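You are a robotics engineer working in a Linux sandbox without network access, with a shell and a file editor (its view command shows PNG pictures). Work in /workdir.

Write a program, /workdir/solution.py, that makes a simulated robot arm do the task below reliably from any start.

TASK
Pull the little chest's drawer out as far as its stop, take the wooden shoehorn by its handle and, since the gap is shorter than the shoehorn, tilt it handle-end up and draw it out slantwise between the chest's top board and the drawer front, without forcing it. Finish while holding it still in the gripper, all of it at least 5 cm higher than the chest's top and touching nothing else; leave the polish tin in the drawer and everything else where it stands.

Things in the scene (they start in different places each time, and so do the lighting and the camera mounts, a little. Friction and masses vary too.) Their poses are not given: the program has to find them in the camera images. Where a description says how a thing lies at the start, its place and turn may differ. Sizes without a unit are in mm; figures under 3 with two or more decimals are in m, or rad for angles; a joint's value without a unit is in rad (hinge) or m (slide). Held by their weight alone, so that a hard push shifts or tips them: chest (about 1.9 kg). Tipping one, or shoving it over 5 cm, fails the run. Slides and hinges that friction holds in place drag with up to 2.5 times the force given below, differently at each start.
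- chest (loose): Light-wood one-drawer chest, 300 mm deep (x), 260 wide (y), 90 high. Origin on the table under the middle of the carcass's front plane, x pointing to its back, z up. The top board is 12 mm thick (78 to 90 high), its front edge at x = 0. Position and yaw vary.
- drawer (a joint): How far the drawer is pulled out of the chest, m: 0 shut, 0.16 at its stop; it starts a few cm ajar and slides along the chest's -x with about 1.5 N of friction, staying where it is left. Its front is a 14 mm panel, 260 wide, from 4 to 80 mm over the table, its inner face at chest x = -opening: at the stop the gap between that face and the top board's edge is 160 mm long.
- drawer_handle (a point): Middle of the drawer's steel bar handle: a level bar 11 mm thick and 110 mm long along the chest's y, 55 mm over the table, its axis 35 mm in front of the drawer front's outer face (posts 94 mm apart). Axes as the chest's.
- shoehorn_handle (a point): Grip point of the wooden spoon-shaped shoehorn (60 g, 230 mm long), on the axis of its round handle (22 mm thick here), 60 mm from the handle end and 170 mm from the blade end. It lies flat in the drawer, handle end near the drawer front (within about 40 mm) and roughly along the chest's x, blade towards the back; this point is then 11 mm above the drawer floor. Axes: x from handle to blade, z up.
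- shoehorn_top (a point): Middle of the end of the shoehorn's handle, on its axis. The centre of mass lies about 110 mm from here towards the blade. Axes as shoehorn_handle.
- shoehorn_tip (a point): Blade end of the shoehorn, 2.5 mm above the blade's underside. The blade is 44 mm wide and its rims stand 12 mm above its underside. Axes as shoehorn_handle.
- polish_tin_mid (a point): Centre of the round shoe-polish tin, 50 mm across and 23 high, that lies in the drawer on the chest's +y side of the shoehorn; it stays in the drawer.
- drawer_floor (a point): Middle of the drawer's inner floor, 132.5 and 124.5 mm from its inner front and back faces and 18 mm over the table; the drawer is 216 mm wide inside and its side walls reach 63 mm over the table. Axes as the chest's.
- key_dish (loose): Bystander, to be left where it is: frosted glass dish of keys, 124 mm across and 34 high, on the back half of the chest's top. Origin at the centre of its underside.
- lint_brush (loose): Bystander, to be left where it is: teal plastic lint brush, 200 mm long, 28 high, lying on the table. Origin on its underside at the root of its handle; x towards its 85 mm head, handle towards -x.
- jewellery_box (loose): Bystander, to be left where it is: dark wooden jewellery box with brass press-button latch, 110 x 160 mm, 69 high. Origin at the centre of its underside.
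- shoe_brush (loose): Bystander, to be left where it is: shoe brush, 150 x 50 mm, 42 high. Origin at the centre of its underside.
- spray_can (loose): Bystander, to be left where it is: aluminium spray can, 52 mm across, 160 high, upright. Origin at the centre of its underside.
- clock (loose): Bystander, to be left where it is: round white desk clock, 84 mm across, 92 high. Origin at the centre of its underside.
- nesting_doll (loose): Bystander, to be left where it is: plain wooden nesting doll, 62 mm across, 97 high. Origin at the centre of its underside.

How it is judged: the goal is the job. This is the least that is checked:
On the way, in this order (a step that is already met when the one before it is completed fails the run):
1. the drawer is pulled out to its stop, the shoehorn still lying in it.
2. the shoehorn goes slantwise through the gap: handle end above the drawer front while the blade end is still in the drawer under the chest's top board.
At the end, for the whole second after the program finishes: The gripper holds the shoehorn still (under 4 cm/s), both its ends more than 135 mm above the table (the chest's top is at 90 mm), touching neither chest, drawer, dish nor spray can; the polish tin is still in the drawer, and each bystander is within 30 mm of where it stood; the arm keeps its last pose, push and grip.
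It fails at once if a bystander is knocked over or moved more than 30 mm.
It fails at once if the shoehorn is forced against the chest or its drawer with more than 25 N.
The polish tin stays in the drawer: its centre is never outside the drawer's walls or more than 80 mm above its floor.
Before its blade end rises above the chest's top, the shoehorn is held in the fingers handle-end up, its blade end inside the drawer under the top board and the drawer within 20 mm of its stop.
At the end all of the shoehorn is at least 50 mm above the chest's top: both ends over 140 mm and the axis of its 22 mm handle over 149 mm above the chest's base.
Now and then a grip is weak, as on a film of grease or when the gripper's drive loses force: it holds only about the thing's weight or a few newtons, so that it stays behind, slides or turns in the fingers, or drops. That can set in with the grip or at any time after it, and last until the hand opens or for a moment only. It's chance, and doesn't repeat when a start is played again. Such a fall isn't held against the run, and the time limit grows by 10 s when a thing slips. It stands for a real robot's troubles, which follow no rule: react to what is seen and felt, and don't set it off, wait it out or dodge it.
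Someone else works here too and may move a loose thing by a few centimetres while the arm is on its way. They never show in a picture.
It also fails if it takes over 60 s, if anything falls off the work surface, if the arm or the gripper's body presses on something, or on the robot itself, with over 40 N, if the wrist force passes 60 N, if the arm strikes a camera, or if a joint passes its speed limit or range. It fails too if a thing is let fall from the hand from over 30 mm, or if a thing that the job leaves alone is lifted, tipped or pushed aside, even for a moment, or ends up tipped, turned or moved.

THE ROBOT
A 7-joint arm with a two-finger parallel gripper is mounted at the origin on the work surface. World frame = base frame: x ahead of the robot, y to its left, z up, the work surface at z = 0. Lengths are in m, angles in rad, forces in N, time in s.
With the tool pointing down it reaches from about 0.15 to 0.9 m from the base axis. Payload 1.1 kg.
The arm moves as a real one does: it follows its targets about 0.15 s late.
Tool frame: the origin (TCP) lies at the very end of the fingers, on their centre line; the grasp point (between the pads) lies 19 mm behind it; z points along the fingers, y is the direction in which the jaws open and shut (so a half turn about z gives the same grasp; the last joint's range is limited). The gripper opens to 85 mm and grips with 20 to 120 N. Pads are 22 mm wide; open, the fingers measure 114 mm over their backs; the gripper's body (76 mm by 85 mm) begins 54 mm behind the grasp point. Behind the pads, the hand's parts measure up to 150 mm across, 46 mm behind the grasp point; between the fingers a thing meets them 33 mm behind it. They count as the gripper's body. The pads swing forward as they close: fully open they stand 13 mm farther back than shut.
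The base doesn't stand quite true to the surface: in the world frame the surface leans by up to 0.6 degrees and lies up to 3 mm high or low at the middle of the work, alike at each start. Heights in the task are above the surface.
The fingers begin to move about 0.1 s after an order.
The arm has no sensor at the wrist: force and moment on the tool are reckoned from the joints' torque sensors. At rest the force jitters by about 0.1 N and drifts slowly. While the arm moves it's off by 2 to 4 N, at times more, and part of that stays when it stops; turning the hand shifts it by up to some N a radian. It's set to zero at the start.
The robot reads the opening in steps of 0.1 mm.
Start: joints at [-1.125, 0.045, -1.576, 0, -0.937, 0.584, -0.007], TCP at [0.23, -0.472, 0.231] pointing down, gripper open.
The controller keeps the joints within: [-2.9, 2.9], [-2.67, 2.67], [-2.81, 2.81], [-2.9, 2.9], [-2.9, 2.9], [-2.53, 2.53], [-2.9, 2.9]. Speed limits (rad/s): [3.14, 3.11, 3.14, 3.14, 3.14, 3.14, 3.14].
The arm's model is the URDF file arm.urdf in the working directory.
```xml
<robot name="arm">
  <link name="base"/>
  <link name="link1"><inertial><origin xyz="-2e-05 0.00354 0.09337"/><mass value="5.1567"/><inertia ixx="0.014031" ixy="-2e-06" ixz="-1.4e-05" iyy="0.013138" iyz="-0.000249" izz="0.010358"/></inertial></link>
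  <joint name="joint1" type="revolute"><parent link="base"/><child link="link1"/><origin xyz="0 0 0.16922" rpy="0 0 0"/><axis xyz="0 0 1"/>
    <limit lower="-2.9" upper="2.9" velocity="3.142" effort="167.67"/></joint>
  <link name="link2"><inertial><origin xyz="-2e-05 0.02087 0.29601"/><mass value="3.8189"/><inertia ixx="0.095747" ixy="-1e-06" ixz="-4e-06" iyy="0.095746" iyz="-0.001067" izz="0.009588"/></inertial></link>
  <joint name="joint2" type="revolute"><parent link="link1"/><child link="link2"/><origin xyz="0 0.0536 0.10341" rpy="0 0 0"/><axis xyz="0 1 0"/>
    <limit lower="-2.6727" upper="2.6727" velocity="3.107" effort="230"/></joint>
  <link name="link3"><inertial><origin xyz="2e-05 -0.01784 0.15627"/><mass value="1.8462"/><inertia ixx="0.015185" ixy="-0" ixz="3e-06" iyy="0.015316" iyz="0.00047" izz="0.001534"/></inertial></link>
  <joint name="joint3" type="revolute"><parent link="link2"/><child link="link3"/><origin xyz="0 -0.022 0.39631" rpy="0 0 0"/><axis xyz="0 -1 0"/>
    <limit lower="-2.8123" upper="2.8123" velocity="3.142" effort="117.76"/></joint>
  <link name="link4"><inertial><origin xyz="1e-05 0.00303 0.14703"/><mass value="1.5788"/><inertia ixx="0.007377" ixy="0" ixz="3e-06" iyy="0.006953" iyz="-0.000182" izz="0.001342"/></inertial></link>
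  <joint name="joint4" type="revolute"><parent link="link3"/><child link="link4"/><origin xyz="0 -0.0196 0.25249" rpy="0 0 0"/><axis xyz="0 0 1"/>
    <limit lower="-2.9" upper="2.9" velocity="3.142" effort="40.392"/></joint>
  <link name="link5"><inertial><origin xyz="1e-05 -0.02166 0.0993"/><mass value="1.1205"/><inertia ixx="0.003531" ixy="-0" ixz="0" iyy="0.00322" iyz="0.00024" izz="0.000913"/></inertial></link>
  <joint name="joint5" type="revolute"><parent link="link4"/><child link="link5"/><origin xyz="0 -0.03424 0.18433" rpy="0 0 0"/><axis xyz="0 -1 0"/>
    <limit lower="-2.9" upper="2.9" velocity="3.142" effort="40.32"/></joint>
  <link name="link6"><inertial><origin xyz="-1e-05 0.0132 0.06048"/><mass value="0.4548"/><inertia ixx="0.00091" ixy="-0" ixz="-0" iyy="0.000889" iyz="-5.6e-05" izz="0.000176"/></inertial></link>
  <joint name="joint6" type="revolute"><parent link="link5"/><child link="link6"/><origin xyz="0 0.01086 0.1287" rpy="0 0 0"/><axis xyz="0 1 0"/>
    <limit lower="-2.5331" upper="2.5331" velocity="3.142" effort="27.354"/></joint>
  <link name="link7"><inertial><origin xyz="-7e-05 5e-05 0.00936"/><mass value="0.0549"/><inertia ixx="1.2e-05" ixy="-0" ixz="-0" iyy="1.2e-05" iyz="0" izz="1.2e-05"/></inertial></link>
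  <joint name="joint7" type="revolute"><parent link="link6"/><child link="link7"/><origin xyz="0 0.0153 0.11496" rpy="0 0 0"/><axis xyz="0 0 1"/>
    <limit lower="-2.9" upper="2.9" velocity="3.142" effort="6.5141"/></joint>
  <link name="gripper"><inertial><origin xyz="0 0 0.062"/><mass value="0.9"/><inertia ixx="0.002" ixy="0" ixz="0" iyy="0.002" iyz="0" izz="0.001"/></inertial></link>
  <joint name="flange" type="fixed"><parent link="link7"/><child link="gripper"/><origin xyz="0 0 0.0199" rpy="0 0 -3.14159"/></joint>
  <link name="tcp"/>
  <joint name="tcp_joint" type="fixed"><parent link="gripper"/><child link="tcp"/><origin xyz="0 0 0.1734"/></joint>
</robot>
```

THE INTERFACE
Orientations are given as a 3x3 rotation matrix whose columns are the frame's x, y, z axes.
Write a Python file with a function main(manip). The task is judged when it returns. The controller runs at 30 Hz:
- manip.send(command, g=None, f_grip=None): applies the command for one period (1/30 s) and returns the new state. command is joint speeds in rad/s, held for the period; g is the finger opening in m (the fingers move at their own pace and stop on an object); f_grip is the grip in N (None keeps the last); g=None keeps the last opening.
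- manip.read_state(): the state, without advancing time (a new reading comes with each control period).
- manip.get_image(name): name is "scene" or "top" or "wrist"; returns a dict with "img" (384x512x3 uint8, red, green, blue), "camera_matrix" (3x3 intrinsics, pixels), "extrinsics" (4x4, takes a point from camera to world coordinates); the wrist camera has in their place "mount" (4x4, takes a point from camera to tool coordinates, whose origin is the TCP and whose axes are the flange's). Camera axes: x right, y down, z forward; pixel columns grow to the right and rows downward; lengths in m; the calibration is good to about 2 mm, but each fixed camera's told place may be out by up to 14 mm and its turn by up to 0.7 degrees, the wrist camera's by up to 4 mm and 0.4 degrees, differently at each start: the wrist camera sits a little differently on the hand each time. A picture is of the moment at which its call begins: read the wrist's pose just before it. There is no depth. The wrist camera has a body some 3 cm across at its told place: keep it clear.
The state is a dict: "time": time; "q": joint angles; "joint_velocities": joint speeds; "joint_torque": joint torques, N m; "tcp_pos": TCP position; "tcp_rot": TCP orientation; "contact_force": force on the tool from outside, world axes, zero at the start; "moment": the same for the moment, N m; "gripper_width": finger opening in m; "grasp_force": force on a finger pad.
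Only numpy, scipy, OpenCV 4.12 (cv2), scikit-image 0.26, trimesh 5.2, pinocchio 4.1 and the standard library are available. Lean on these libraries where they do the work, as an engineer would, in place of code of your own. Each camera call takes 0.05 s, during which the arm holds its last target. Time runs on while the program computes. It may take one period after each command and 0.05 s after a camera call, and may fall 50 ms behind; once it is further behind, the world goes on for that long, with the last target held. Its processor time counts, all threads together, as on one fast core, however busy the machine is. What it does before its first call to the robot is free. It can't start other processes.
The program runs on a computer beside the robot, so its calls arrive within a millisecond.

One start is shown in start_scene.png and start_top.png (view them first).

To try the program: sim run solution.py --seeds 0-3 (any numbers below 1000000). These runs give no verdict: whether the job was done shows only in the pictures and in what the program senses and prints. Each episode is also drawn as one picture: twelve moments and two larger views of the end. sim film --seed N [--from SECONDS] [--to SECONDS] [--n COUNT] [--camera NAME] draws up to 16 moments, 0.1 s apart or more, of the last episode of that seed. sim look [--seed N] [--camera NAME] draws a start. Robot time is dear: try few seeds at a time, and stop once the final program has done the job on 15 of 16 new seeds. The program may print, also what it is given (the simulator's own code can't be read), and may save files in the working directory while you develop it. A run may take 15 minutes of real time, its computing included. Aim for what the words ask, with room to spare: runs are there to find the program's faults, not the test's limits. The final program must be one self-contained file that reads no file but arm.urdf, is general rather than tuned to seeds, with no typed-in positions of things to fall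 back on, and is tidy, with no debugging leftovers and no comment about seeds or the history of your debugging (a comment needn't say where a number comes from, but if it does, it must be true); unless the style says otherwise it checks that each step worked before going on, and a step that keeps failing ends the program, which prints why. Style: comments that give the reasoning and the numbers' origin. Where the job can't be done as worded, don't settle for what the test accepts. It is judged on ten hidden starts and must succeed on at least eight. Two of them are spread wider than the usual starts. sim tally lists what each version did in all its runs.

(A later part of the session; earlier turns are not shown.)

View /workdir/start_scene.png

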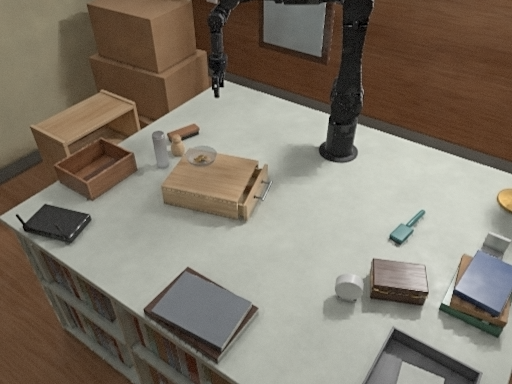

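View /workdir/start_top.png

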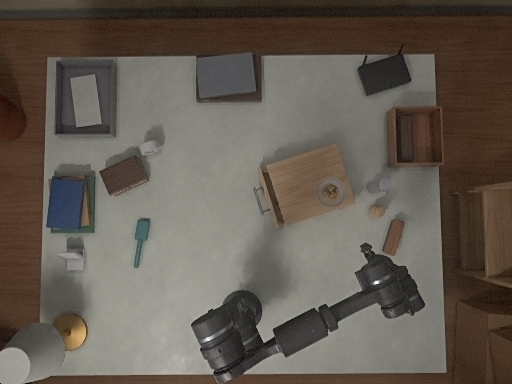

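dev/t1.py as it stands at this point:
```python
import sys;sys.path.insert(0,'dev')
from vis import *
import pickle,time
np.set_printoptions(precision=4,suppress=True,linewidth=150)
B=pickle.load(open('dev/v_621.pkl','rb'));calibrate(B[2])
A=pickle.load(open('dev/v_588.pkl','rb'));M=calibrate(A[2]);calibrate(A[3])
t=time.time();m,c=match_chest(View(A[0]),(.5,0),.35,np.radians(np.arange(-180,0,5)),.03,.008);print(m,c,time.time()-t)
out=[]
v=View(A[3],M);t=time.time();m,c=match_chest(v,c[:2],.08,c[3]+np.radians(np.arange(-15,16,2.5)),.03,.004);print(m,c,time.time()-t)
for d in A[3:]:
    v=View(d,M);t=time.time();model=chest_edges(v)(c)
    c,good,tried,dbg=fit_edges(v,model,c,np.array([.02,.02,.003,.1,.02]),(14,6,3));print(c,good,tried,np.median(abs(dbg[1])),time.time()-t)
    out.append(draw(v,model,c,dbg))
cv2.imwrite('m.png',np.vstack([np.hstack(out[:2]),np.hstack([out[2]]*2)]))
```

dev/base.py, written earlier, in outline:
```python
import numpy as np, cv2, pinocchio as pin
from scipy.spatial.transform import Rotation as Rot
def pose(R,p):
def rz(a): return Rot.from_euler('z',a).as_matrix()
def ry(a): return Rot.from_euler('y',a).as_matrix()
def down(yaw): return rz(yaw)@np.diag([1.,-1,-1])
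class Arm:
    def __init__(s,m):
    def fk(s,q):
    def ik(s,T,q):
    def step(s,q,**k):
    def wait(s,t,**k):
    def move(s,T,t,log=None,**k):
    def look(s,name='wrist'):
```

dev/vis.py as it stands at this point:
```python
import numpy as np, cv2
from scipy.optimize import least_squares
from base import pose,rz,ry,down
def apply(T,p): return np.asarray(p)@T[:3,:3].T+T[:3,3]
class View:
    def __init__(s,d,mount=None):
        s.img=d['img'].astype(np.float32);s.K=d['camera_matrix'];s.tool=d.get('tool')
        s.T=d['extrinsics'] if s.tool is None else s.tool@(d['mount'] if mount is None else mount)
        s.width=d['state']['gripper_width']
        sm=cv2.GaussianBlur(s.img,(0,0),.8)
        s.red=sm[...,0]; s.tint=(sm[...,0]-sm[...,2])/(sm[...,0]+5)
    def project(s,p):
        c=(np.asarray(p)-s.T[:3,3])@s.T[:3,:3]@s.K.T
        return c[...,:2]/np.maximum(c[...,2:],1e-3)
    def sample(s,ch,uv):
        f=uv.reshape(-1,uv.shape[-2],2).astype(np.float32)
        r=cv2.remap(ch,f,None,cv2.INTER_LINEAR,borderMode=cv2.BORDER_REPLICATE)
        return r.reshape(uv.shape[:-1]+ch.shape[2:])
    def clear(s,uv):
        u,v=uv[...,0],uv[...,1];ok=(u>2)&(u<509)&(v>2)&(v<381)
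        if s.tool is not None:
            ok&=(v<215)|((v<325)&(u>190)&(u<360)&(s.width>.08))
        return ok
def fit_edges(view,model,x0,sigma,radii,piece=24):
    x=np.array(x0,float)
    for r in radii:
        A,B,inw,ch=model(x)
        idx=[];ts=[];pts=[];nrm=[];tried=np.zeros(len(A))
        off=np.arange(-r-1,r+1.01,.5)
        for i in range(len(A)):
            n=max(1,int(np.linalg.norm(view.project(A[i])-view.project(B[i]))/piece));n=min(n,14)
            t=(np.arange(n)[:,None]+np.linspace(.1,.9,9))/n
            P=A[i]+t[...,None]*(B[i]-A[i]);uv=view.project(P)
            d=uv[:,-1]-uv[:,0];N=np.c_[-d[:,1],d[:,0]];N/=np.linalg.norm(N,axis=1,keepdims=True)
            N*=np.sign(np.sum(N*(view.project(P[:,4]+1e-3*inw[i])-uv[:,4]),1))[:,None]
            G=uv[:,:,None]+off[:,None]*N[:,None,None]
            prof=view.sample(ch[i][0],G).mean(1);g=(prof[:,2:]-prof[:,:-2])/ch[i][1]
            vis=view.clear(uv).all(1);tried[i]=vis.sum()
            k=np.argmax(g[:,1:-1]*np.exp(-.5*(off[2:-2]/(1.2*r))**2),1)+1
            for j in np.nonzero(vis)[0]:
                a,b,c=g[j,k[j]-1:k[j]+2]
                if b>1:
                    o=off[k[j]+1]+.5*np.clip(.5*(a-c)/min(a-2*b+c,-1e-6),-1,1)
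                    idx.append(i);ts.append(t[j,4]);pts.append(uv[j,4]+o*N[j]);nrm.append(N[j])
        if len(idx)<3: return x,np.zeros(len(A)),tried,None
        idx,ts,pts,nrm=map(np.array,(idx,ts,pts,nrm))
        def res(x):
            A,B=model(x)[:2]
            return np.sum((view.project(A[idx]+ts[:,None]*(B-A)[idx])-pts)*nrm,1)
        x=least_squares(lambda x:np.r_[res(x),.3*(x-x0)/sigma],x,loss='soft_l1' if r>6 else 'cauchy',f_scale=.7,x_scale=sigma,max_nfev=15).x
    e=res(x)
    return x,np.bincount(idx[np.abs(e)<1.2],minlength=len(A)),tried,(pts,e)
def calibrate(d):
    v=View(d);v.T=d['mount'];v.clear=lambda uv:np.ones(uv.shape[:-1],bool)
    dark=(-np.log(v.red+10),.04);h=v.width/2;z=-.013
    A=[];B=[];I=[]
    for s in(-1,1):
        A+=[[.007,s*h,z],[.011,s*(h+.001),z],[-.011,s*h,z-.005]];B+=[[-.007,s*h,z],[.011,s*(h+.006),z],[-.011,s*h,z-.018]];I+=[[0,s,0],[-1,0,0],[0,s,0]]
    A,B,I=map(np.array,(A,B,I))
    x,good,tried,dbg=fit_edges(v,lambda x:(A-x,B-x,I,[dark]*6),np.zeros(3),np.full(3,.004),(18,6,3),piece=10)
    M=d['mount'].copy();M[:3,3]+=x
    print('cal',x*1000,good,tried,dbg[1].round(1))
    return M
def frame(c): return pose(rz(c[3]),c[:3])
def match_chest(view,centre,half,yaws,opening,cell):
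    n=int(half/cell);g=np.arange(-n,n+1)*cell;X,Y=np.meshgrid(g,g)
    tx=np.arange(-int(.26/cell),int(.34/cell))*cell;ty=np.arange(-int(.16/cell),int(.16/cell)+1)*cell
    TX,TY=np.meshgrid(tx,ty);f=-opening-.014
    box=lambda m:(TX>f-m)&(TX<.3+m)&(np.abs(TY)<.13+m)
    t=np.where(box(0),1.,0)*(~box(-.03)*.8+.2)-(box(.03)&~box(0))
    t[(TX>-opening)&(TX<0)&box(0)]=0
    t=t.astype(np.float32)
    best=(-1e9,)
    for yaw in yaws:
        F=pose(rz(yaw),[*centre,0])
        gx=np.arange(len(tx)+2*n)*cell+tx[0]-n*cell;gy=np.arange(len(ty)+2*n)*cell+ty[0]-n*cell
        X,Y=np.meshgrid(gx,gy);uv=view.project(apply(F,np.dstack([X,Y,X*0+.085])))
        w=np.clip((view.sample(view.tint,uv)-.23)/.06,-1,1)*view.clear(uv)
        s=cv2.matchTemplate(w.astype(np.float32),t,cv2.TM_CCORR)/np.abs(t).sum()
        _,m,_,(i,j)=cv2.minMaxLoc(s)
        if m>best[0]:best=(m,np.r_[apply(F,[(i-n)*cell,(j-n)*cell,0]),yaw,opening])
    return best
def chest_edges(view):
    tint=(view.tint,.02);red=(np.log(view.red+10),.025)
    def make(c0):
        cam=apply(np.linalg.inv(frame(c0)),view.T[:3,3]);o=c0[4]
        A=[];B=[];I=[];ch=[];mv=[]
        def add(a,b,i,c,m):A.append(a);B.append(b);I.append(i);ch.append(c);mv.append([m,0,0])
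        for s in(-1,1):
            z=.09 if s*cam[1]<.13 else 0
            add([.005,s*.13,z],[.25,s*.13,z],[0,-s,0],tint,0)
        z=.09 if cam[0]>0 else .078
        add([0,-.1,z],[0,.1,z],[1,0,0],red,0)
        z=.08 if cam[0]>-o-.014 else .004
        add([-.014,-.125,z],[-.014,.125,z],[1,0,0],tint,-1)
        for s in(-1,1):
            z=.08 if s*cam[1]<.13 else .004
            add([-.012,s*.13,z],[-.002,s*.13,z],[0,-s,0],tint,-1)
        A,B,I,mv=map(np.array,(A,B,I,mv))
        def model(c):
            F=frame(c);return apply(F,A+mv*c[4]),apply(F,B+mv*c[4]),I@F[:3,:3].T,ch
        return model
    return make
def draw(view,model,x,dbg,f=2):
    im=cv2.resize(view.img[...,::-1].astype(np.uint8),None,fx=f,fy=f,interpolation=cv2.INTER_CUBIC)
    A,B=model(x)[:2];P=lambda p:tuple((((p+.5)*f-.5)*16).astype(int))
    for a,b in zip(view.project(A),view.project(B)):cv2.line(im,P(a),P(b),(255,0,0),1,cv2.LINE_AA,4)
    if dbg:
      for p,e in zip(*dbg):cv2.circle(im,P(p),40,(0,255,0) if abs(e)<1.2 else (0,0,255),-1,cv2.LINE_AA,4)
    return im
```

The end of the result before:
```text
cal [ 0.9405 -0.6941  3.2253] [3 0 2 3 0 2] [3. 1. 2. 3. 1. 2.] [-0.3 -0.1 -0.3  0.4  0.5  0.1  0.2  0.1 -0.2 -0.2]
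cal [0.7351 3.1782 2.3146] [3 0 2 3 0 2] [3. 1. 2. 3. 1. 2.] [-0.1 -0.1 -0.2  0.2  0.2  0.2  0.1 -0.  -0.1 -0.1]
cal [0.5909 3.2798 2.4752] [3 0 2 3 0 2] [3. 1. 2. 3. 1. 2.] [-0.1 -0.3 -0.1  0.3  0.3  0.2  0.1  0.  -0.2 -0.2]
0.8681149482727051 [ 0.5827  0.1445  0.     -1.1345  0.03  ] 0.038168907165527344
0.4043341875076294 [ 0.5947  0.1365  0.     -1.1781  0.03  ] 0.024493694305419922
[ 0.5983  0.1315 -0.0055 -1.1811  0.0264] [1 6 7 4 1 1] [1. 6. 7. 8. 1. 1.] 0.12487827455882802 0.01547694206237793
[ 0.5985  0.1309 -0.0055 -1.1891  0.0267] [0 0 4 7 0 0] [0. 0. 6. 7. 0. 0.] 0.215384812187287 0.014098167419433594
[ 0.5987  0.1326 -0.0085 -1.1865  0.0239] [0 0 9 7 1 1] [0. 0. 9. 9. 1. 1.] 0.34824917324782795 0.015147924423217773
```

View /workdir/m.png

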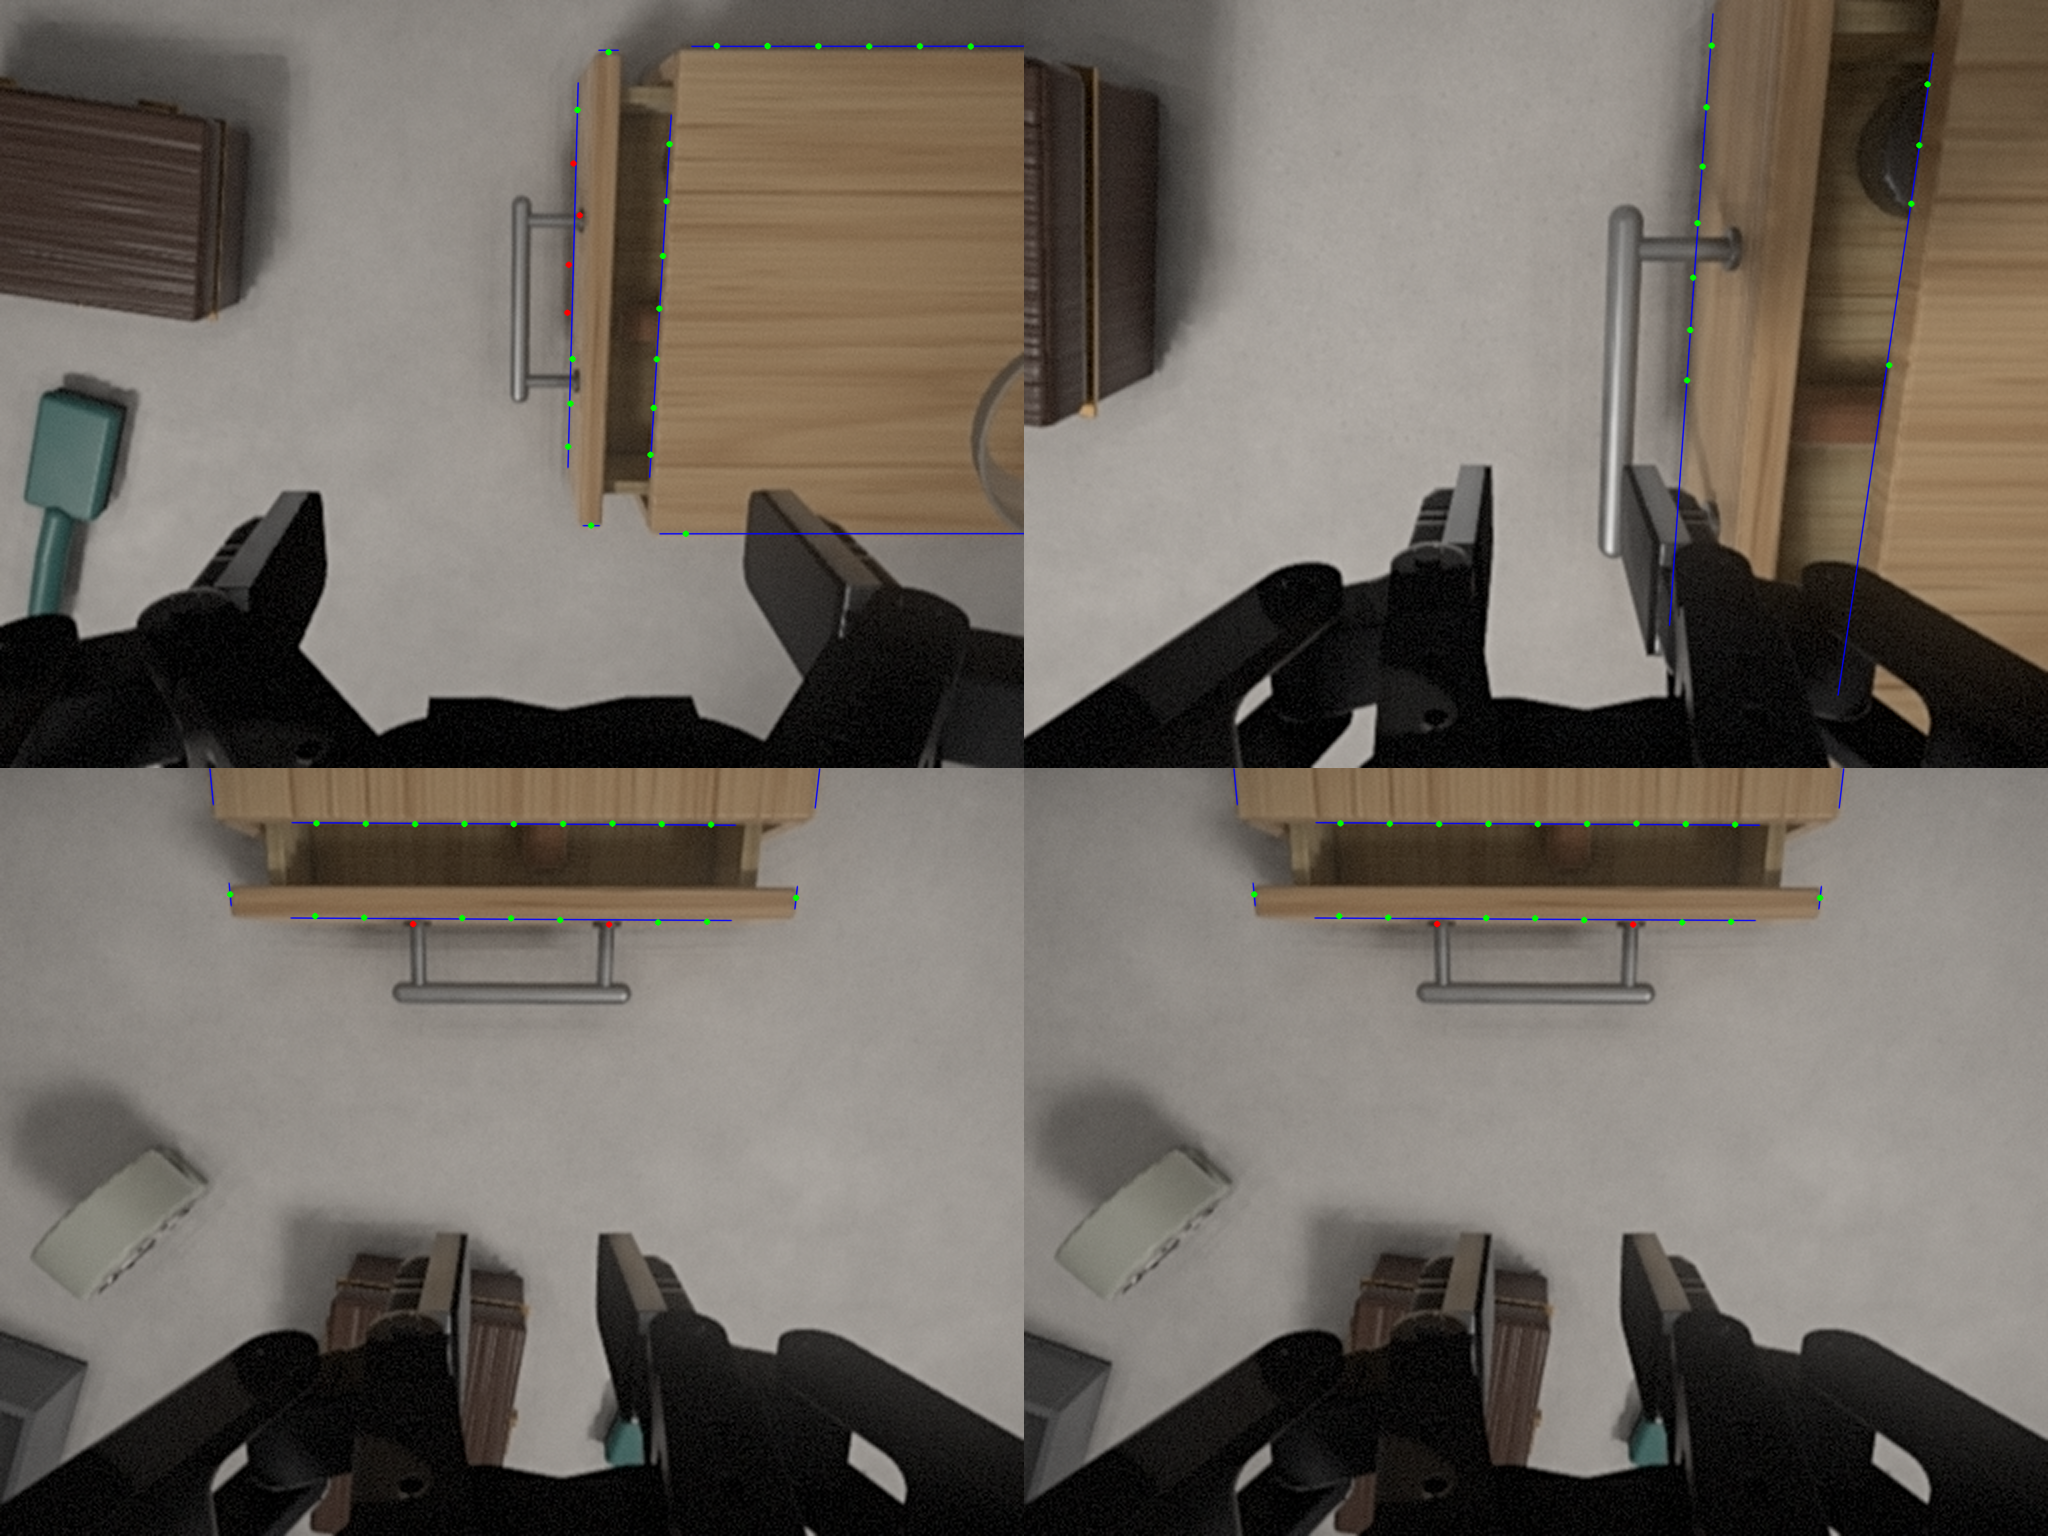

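```bash
cd /workdir; python3 - <<'E'
s=open('dev/vis.py').read()
s=s.replace("s.red=sm[...,0];","s.red=sm[...,0]; s.warm=sm[...,0]-sm[...,2];")
s=s.replace("tint=(view.tint,.02);red=(np.log(view.red+10),.025)","tint=(view.warm,3);red=(view.red,2.5)")
s=s.replace("""        z=.08 if cam[0]>-o-.014 else .004
        add([-.014,-.125,z],[-.014,.125,z],[1,0,0],tint,-1)
""","""        if cam[0]>-o-.014: add([-.014,-.125,.08],[-.014,.125,.08],[1,0,0],tint,-1)
        else: add([0,-.1,.08],[0,.1,.08],[-1,0,0],red,-1)
""")
open('dev/vis.py','w').write(s)
E
python3 dev/t1.py
cat > dev/p3.py <<'E'
import sys;sys.path.insert(0,'dev')
from base import *
from vis import *
import pickle,time
np.set_printoptions(precision=4,suppress=True,linewidth=150)
def main(m):
    a=Arm(m);V=[a.look('top'),a.look('scene'),a.look()];L=[]
    M=calibrate(V[2]);M[2,3]-=.002
    s,c=match_chest(View(V[0]),(.5,0),.35,np.radians(np.arange(-180,0,5)),.03,.008);print(s,c)
    def go(x,y,z,ty,t,w=.4,**k):
        a.move(frame(c)@pose(down(ty),[x,y,z]),t,**k);a.wait(w)
    def fit(r):
        V.append(a.look());v=View(V[-1],M)
        x,good,tried,dbg=fit_edges(v,chest_edges(v)(c),c,np.array([.02,.02,.002,.1,.02]),r);print(x,good,tried);V[-1]['c']=x;return x
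    T=a.fk(a.q);T[2,3]=.31;a.move(T,.6)
    go(0.02,-.005,.33,np.pi/2,2)
    s,c=match_chest(View(a.look(),M),c[:2],.08,c[3]+np.radians(np.arange(-15,16,2.5)),.03,.004);print(s,c)
    c=fit((16,6,3))
    go(-c[4]-.049,0,.125,np.pi/2,1.3,g=.028)
    c=fit((10,4))
    go(-c[4]-.049,0,.043,np.pi/2,1.0);V.append(a.look())
    a.wait(.4,g=.013,f_grip=20);print(a.state['gripper_width'],a.state['grasp_force'])
    F=frame(c);Fi=np.linalg.inv(F)
    go(-.195,0,.043,np.pi/2,1.6,w=0)
    for i in range(42):
        a.step(a.ik(F@pose(down(np.pi/2),[-.195-.0005*i,0,.043]),a.q))
        L.append([*(apply(Fi,a.state['tcp_pos'])*1000),*(a.state['contact_force']@F[:3,:3]),a.state['gripper_width']*1000,a.state['grasp_force']])
    print(np.array(L)[::2].round(1))
    go(-.209,0,.043,np.pi/2,.3,w=.4,g=.028)
    go(-.209,0,.15,np.pi/2,.8,w=0);c[4]=.16
    go(-.02,0,.30,0,1.5,g=.085);c=fit((14,6,3))
    go(-.06,0,.2,0,1.);c=fit((6,3))
    go(-.09,0,.11,0,1.);V.append(a.look());V[-1]['c']=c
    V.append(a.look('scene'));V.append(a.look('top'))
    pickle.dump(V,open(f'dev/w_{int(c[0]*1000)}.pkl','wb'))
E
sim run dev/p3.py --seeds 2-4; ls dev
```

```text
cal [ 0.9405 -0.6941  3.2253] [3 0 2 3 0 2] [3. 1. 2. 3. 1. 2.] [-0.3 -0.1 -0.3  0.4  0.5  0.1  0.2  0.1 -0.2 -0.2]
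cal [0.7351 3.1782 2.3146] [3 0 2 3 0 2] [3. 1. 2. 3. 1. 2.] [-0.1 -0.1 -0.2  0.2  0.2  0.2  0.1 -0.  -0.1 -0.1]
cal [0.5909 3.2798 2.4752] [3 0 2 3 0 2] [3. 1. 2. 3. 1. 2.] [-0.1 -0.3 -0.1  0.3  0.3  0.2  0.1  0.  -0.2 -0.2]
0.8681149482727051 [ 0.5827  0.1445  0.     -1.1345  0.03  ] 0.033727169036865234
0.4043341875076294 [ 0.5947  0.1365  0.     -1.1781  0.03  ] 0.02224564552307129
[ 0.5975  0.1305 -0.0071 -1.1826  0.0277] [1 6 7 7 1 1] [1. 6. 7. 7. 1. 1.] 0.07210129822059104 0.014461517333984375
[ 0.5982  0.1289 -0.0071 -1.18    0.0282] [0 0 4 6 0 0] [0. 0. 6. 6. 0. 0.] 0.10474058102281367 0.01223301887512207
[ 0.5985  0.1324 -0.0082 -1.1849  0.0274] [0 0 9 9 1 1] [0. 0. 9. 9. 1. 1.] 0.11396820046956682 0.012794017791748047
seed 2: ran (17.6 s)
  peaks (forces smoothed over 0.04 s; joint_speed as a share of its limit): {'wrist_N': 5.69, 'joint_speed': 0.44}
  printed:
    cal [2.0462 0.0778 1.7363] [3 0 2 3 0 2] [3. 1. 2. 3. 1. 2.] [ 0.3  0.1  0.1 -3.6 -0.4 -0.3 -0.1 -0.1  0.   0.   0.1]
    0.8710794448852539 [ 0.4802 -0.1348  0.     -1.6581  0.03  ]
    0.6345037817955017 [ 0.4683 -0.1332  0.     -1.7017  0.03  ]
    [ 0.4691 -0.1367 -0.0025 -1.7032  0.0313] [4 9 7 8 1 1] [4. 9. 7. 8. 1. 1.]
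    [ 0.4688 -0.1389 -0.0025 -1.7041  0.0342] [0 0 6 6 0 0] [0. 0. 6. 6. 0. 0.]
    0.012936 0.0
    [[-194.3    0.6   43.6    1.7    0.6   -2.    12.9    1.1]
     [-194.7    0.6   43.6    2.5   -0.9   -3.    12.9    1.1]
     [-195.1    0.6   43.6    3.3   -1.2   -2.7   12.9    1.2]
     [-195.8    0.6   43.6    2.2   -1.    -2.6   12.9    1.2]
     [-196.7    0.6   43.6    2.6   -0.6   -3.9   12.9    1.2]
     [-197.8    0.6   43.6    3.     0.1   -2.9   12.9    1.2]
     [-198.9    0.7   43.6    0.9   -0.    -2.6   12.9    1.2]
     [-199.9    0.7   43.6    0.7   -0.3   -4.1   12.9    1.2]
     [-201.     0.7   43.6    2.1   -1.6   -2.1   12.9    1.2]
     [-202.     0.6   43.6    0.7   -1.4   -2.5   12.9    1.2]
     [-203.     0.7   43.6    2.9   -1.3   -2.8   12.9    1.2]
     [-204.     0.7   43.6    2.9   -1.6   -2.9   12.9    1.2]
     [-205.     0.6   43.6    2.7   -0.6   -3.2   12.9    1.2]
     [-206.     0.6   43.6    1.2   -1.1   -1.6   12.9    1.2]
     [-207.     0.6   43.6    2.2   -1.9   -2.4   12.9    1.2]
     [-208.     0.6   43.6    2.3   -2.3   -1.6   12.9    1.2]
     [-209.     0.6   43.6    2.7   -2.6   -1.6   12.9    1.2]
     [-210.     0.7   43.6    1.4   -2.3   -1.2   12.9    1.2]
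     [-211.     0.6   43.6    1.    -1.    -1.8   12.9    1.2]
     [-211.9    0.6   43.6    4.4   -0.5   -1.7   13.1    2.8]
     [-212.8    0.8   43.6    3.9   -1.2   -3.3   13.1    2.4]]
    [ 0.4704 -0.1315 -0.003  -1.7071  0.1593] [6 6 8 5 0 0] [6. 6. 8. 5. 0. 0.]
    [ 0.4701 -0.1322 -0.0029 -1.7079  0.1593] [ 3  3 11  7  0  0] [ 3.  3. 11.  7.  0.  0.]
seed 3: ran (17.6 s)
  peaks (forces smoothed over 0.04 s; joint_speed as a share of its limit): {'wrist_N': 6.85, 'joint_speed': 0.44}
  printed:
    cal [-1.211   0.457   3.6966] [3 0 2 3 0 2] [3. 1. 2. 3. 1. 2.] [-0.1 -0.1 -0.2  0.2  0.2  0.1  0.1  0.1 -0.1 -0.1]
    0.8485897183418274 [ 0.5005 -0.0487  0.     -1.3963  0.03  ]
    0.6371483206748962 [ 0.497  -0.029   0.     -1.3963  0.03  ]
    [ 0.4999 -0.0228 -0.0027 -1.4072  0.0216] [ 5 10  7  7  1  1] [ 5. 10.  7.  7.  1.  1.]
    [ 0.5003 -0.0255 -0.0027 -1.4042  0.0231] [0 0 3 7 0 0] [0. 0. 7. 7. 0. 0.]
    0.012936 0.0
    [[-194.2    0.1   43.4    3.2   -4.6   -6.5   13.1    1.7]
     [-194.7    0.3   43.5    3.7   -4.3   -7.3   13.1    1.8]
     [-195.     0.3   43.5    3.2   -3.4   -7.3   13.1    1.8]
     [-195.8    0.4   43.5    3.2   -3.4   -6.6   13.1    1.8]
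     [-196.8    0.5   43.6    2.    -4.2   -6.1   13.1    1.8]
     [-197.8    0.5   43.5    3.8   -3.2   -6.5   13.1    1.8]
     [-198.9    0.5   43.6    3.7   -3.5   -6.    13.1    1.8]
     [-199.9    0.6   43.6    3.2   -2.4   -6.    13.1    1.8]
     [-201.     0.6   43.6    3.7   -2.8   -5.8   13.1    1.8]
     [-202.     0.6   43.6    2.8   -3.3   -6.2   13.1    1.8]
     [-203.     0.6   43.6    4.6   -4.5   -5.7   13.1    1.8]
     [-204.     0.6   43.6    4.2   -4.8   -5.3   13.1    1.8]
     [-205.     0.6   43.6    3.8   -4.2   -5.4   13.1    1.8]
     [-206.     0.6   43.6    3.5   -4.8   -6.6   13.1    1.8]
     [-207.     0.6   43.6    4.7   -3.4   -6.3   13.1    1.8]
     [-208.     0.5   43.6    4.6   -3.9   -5.3   13.1    1.8]
     [-209.     0.6   43.6    4.2   -2.9   -4.9   13.1    1.8]
     [-210.     0.6   43.6    4.4   -3.3   -5.3   13.1    1.8]
     [-211.     0.5   43.6    3.6   -3.2   -6.    13.1    1.8]
     [-212.     0.6   43.6    4.9   -3.2   -5.4   13.1    1.8]
     [-213.     0.6   43.6    6.3   -2.2   -6.4   13.1    3. ]]
    [ 0.5015 -0.0175 -0.0039 -1.4085  0.1608] [6 6 7 6 0 0] [6. 6. 8. 6. 0. 0.]
    [ 0.501  -0.0184 -0.0039 -1.408   0.1606] [ 3  3 10  7  0  0] [ 3.  3. 11.  7.  0.  0.]
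seed 4: ran (17.6 s)
  peaks (forces smoothed over 0.04 s; joint_speed as a share of its limit): {'wrist_N': 5.4, 'joint_speed': 0.48}
  printed:
    cal [-1.5755  0.3553 -1.3703] [3 0 2 3 0 2] [3. 1. 2. 3. 1. 2.] [-0.1 -0.3 -0.1  0.2  0.3  0.2  0.1  0.1 -3.6 -0.3 -0.3]
    0.8392927050590515 [ 0.5862  0.0742  0.     -1.7453  0.03  ]
    0.5399597883224487 [ 0.5941  0.0731  0.     -1.7017  0.03  ]
    [ 0.5926  0.0703 -0.0045 -1.7025  0.0325] [4 9 7 9 1 1] [4. 9. 7. 9. 1. 1.]
    [ 0.5923  0.068  -0.0045 -1.7     0.0336] [0 0 6 6 0 0] [0. 0. 6. 6. 0. 0.]
    0.012936 0.0
    [[-194.5    0.6   43.8    2.6    4.2   -3.    12.9    1.5]
     [-194.9    0.6   43.8    2.9    5.3   -3.8   12.9    1.5]
     [-195.2    0.6   43.8    4.     5.4   -3.5   12.9    1.6]
     [-195.9    0.6   43.8    4.1    5.6   -3.7   12.9    1.6]
     [-196.9    0.6   43.8    5.2    3.9   -3.9   12.9    1.6]
     [-197.9    0.6   43.8    5.5    4.6   -3.3   12.9    1.6]
     [-199.1    0.6   43.8    3.9    5.5   -1.6   12.9    1.6]
     [-200.1    0.6   43.8    4.9    4.7   -1.6   12.9    1.6]
     [-201.2    0.6   43.8    3.2    5.    -2.8   12.9    1.6]
     [-202.2    0.6   43.8    4.3    4.9   -2.4   12.9    1.6]
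     [-203.2    0.6   43.8    2.     5.2   -1.2   12.9    1.6]
     [-204.2    0.6   43.8    2.3    4.9   -0.8   12.9    1.6]
     [-205.2    0.6   43.7    4.9    4.    -3.7   12.9    1.6]
     [-206.2    0.6   43.8    3.9    4.2   -2.4   12.9    1.6]
     [-207.2    0.6   43.7    3.3    3.8   -1.9   12.9    1.6]
     [-208.2    0.6   43.8    3.3    5.7   -1.3   12.9    1.6]
     [-209.2    0.6   43.7    3.4    5.7   -2.2   12.9    1.6]
     [-210.2    0.6   43.8    4.8    5.7   -2.5   12.9    1.6]
     [-211.2    0.6   43.8    3.5    6.9   -2.6   12.9    1.6]
     [-211.9    0.4   43.7    5.7    5.9   -2.5   13.1    2.3]
     [-212.7    0.3   43.7    6.1    7.4   -2.8   13.1    2.4]]
    [ 0.5952  0.0747 -0.0049 -1.7011  0.1606] [6 6 8 6 0 0] [6. 6. 8. 6. 0. 0.]
    [ 0.5951  0.0741 -0.0047 -1.7017  0.1604] [ 3  3 11  6  0  0] [ 3.  3. 11.  6.  0.  0.]
seed 2 drawn, picture: /workdir/pics/film_6_2.png
seed 3 drawn, picture: /workdir/pics/film_6_3.png
seed 4 drawn, picture: /workdir/pics/film_6_4.png
3 run
base.py
c.py
f.py
p2.py
p3.py
probe.pkl
probe.py
t1.py
v_588.pkl
v_621.pkl
vis.py
w_470.pkl
w_500.pkl
w_595.pkl
```

```bash
cd /workdir; python3 -c "
import pickle,cv2,numpy as np,glob
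R=[]
for f in sorted(glob.glob('dev/w_*.pkl')):
    V=pickle.load(open(f,'rb'))
    R.append(np.hstack([V[i]['img'][...,::-1] for i in (5,6,7,8)]))
cv2.imwrite('m.png',np.vstack(R))
"
```

View /workdir/m.png

View /workdir/pics/film_6_2.png

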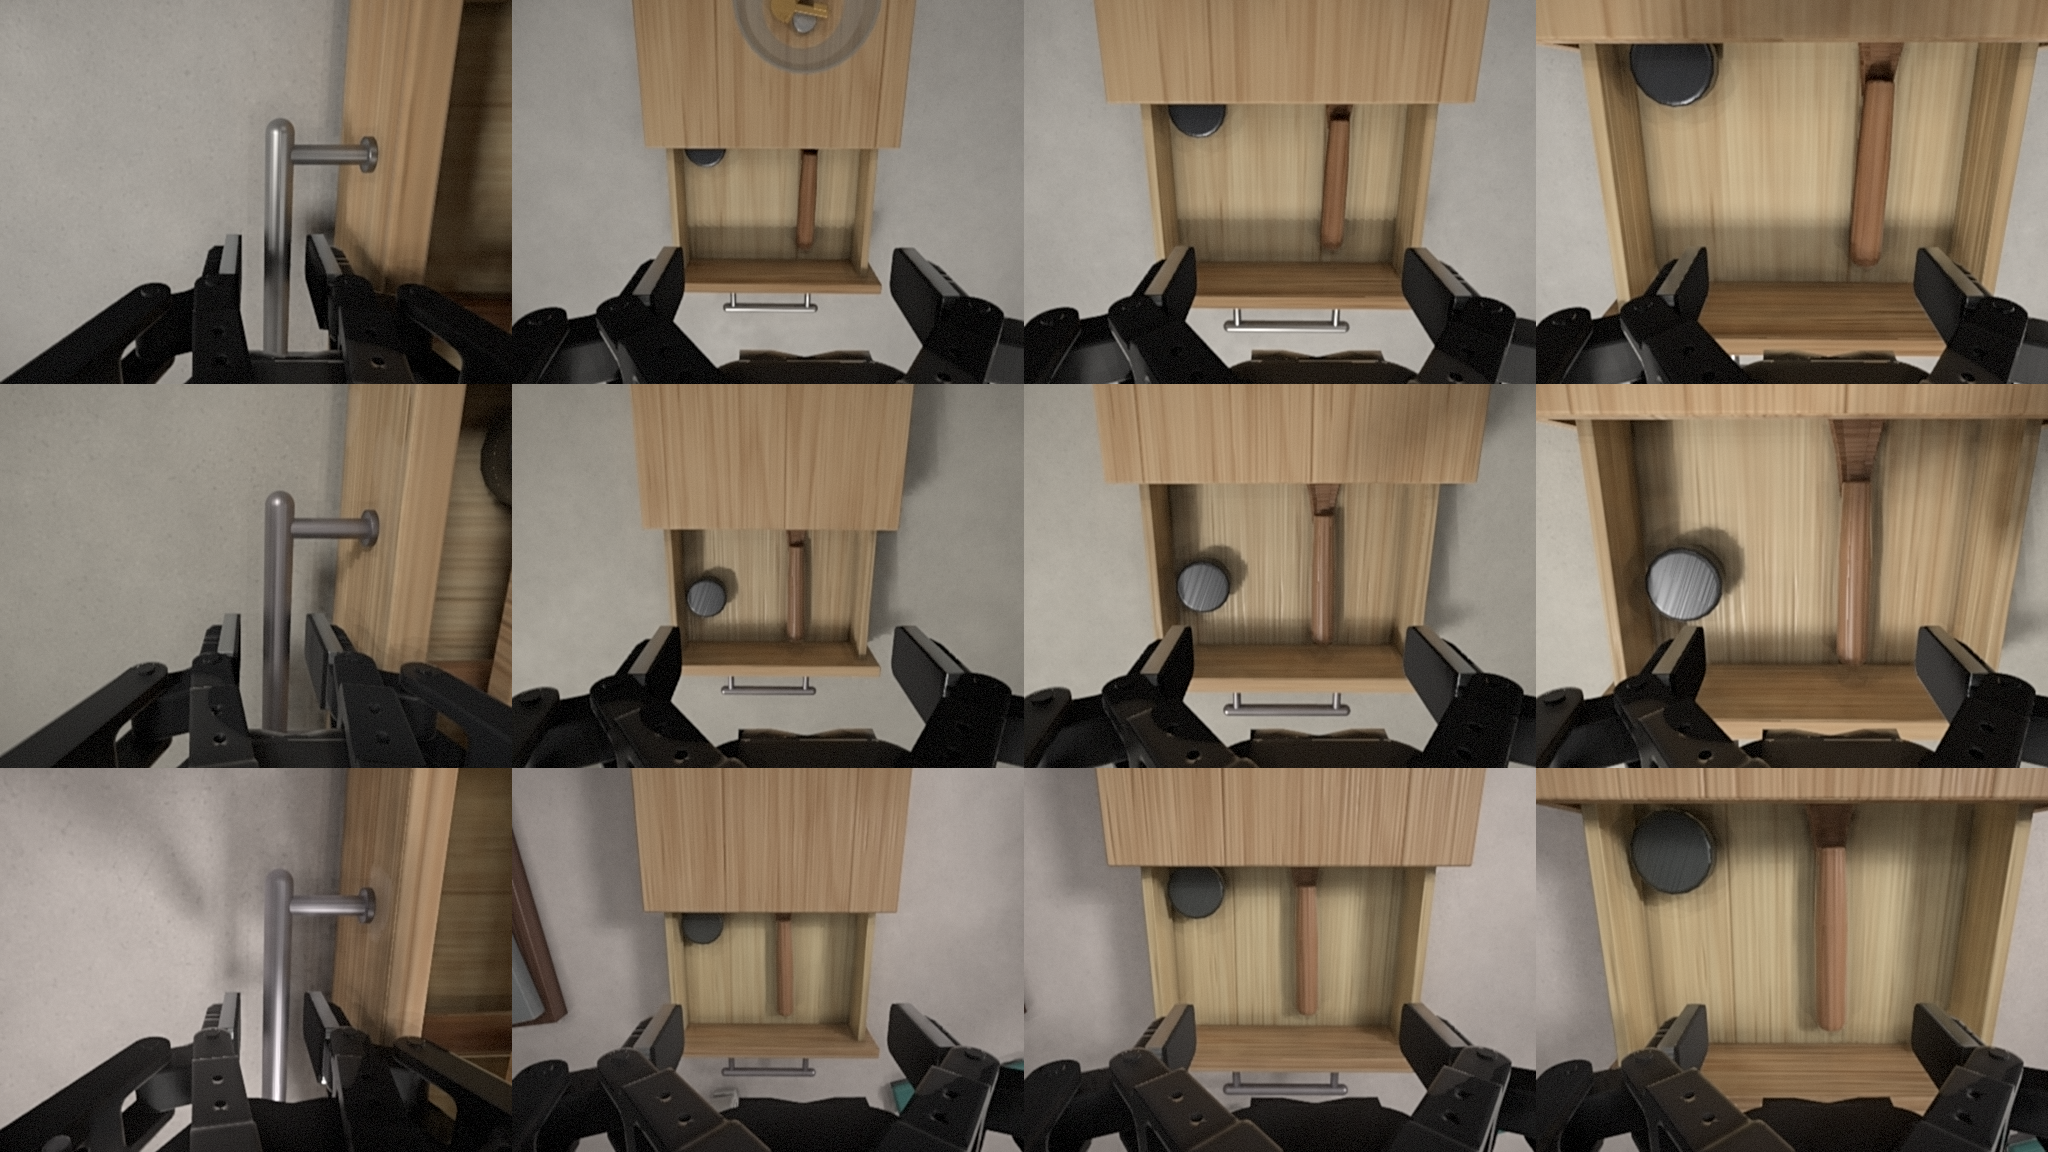

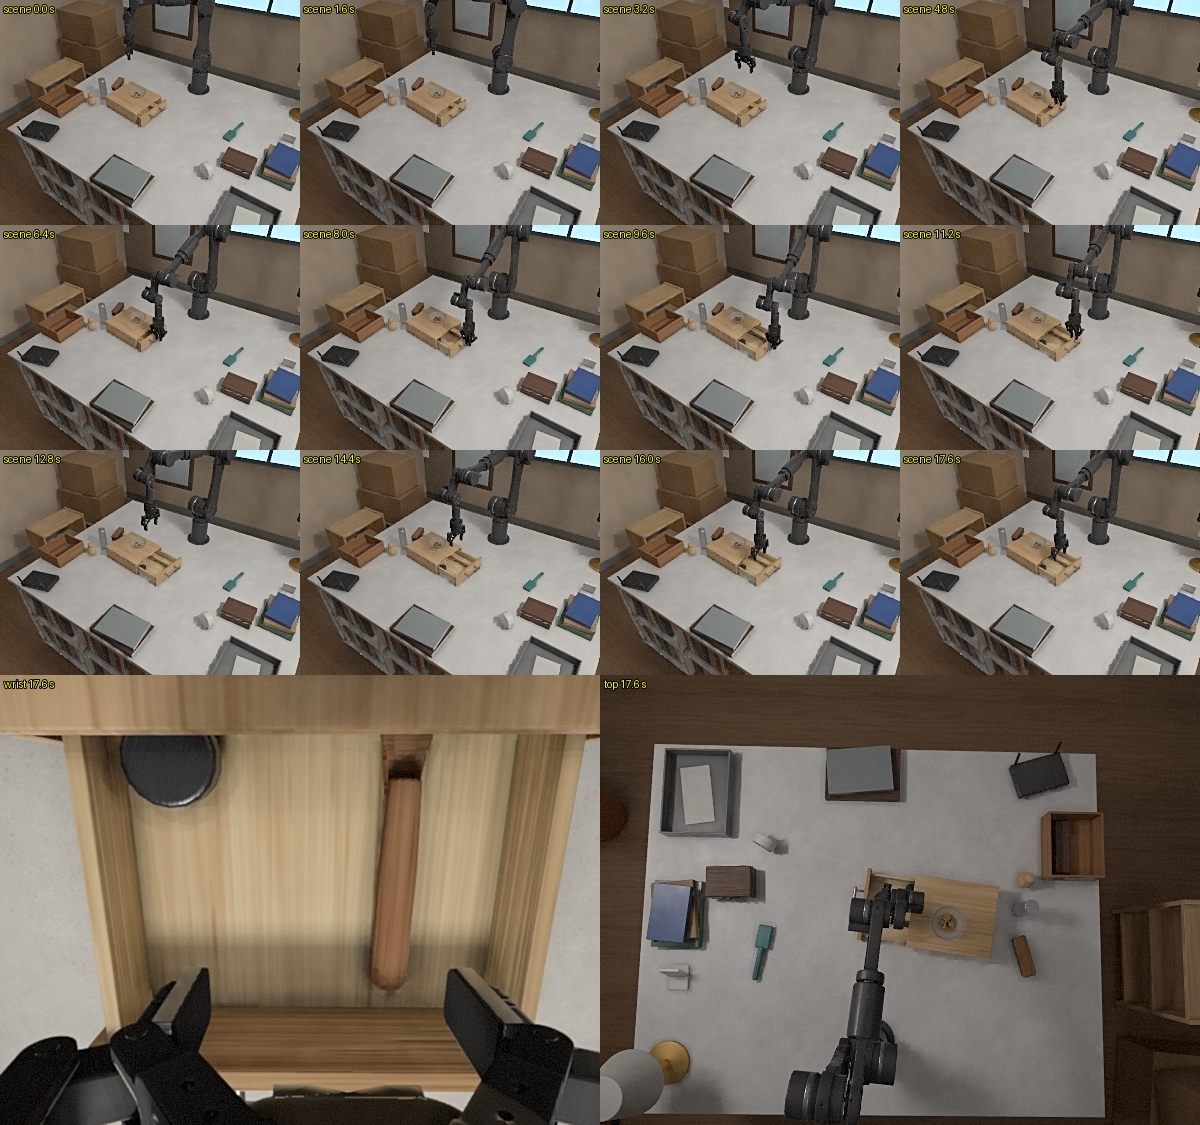

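```bash
cd /workdir; cat > dev/t2.py <<'E'
import sys;sys.path.insert(0,'dev')
from vis import *
import pickle,glob
R=[];R2=[]
for f in sorted(glob.glob('dev/w_*.pkl')):
    V=pickle.load(open(f,'rb'));M=calibrate(V[2]);M[2,3]-=.002
    d=V[8];v=View(d,M);F=frame(d['c'])
    X,Y=np.meshgrid(np.arange(-.19,.05,.0004),np.arange(.06,-.1,-.0004))
    im=v.sample(v.img,v.project(apply(F,np.dstack([X,Y,X*0+.029]))))
    s=cv2.GaussianBlur(im,(0,0),3);r,g,b=s.transpose(2,0,1)
    a=(r-g)/(r+g+1);h=(2*(r-g)-2*(g-b))/(r+g+b+10)
    col=lambda x:cv2.applyColorMap(np.clip(x*255,0,255).astype(np.uint8),cv2.COLORMAP_JET)
    im=im[...,::-1].astype(np.uint8).copy();im[::25,::25]=255
    R.append(np.hstack([im,col(a/.3),col((h+.2)/.5)]))
cv2.imwrite('m.png',np.vstack(R))
E
python3 dev/t2.py
```

View /workdir/m.png

```text
cal [2.04624751 0.07779624 1.73634342] [3 0 2 3 0 2] [3. 1. 2. 3. 1. 2.] [ 0.3  0.1  0.1 -3.6 -0.4 -0.3 -0.1 -0.1  0.   0.   0.1]
cal [-1.21104124  0.45703966  3.6965941 ] [3 0 2 3 0 2] [3. 1. 2. 3. 1. 2.] [-0.1 -0.1 -0.2  0.2  0.2  0.1  0.1  0.1 -0.1 -0.1]
cal [-1.57545874  0.35528579 -1.37025698] [3 0 2 3 0 2] [3. 1. 2. 3. 1. 2.] [-0.1 -0.3 -0.1  0.2  0.3  0.2  0.1  0.1 -3.6 -0.3 -0.3]
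```

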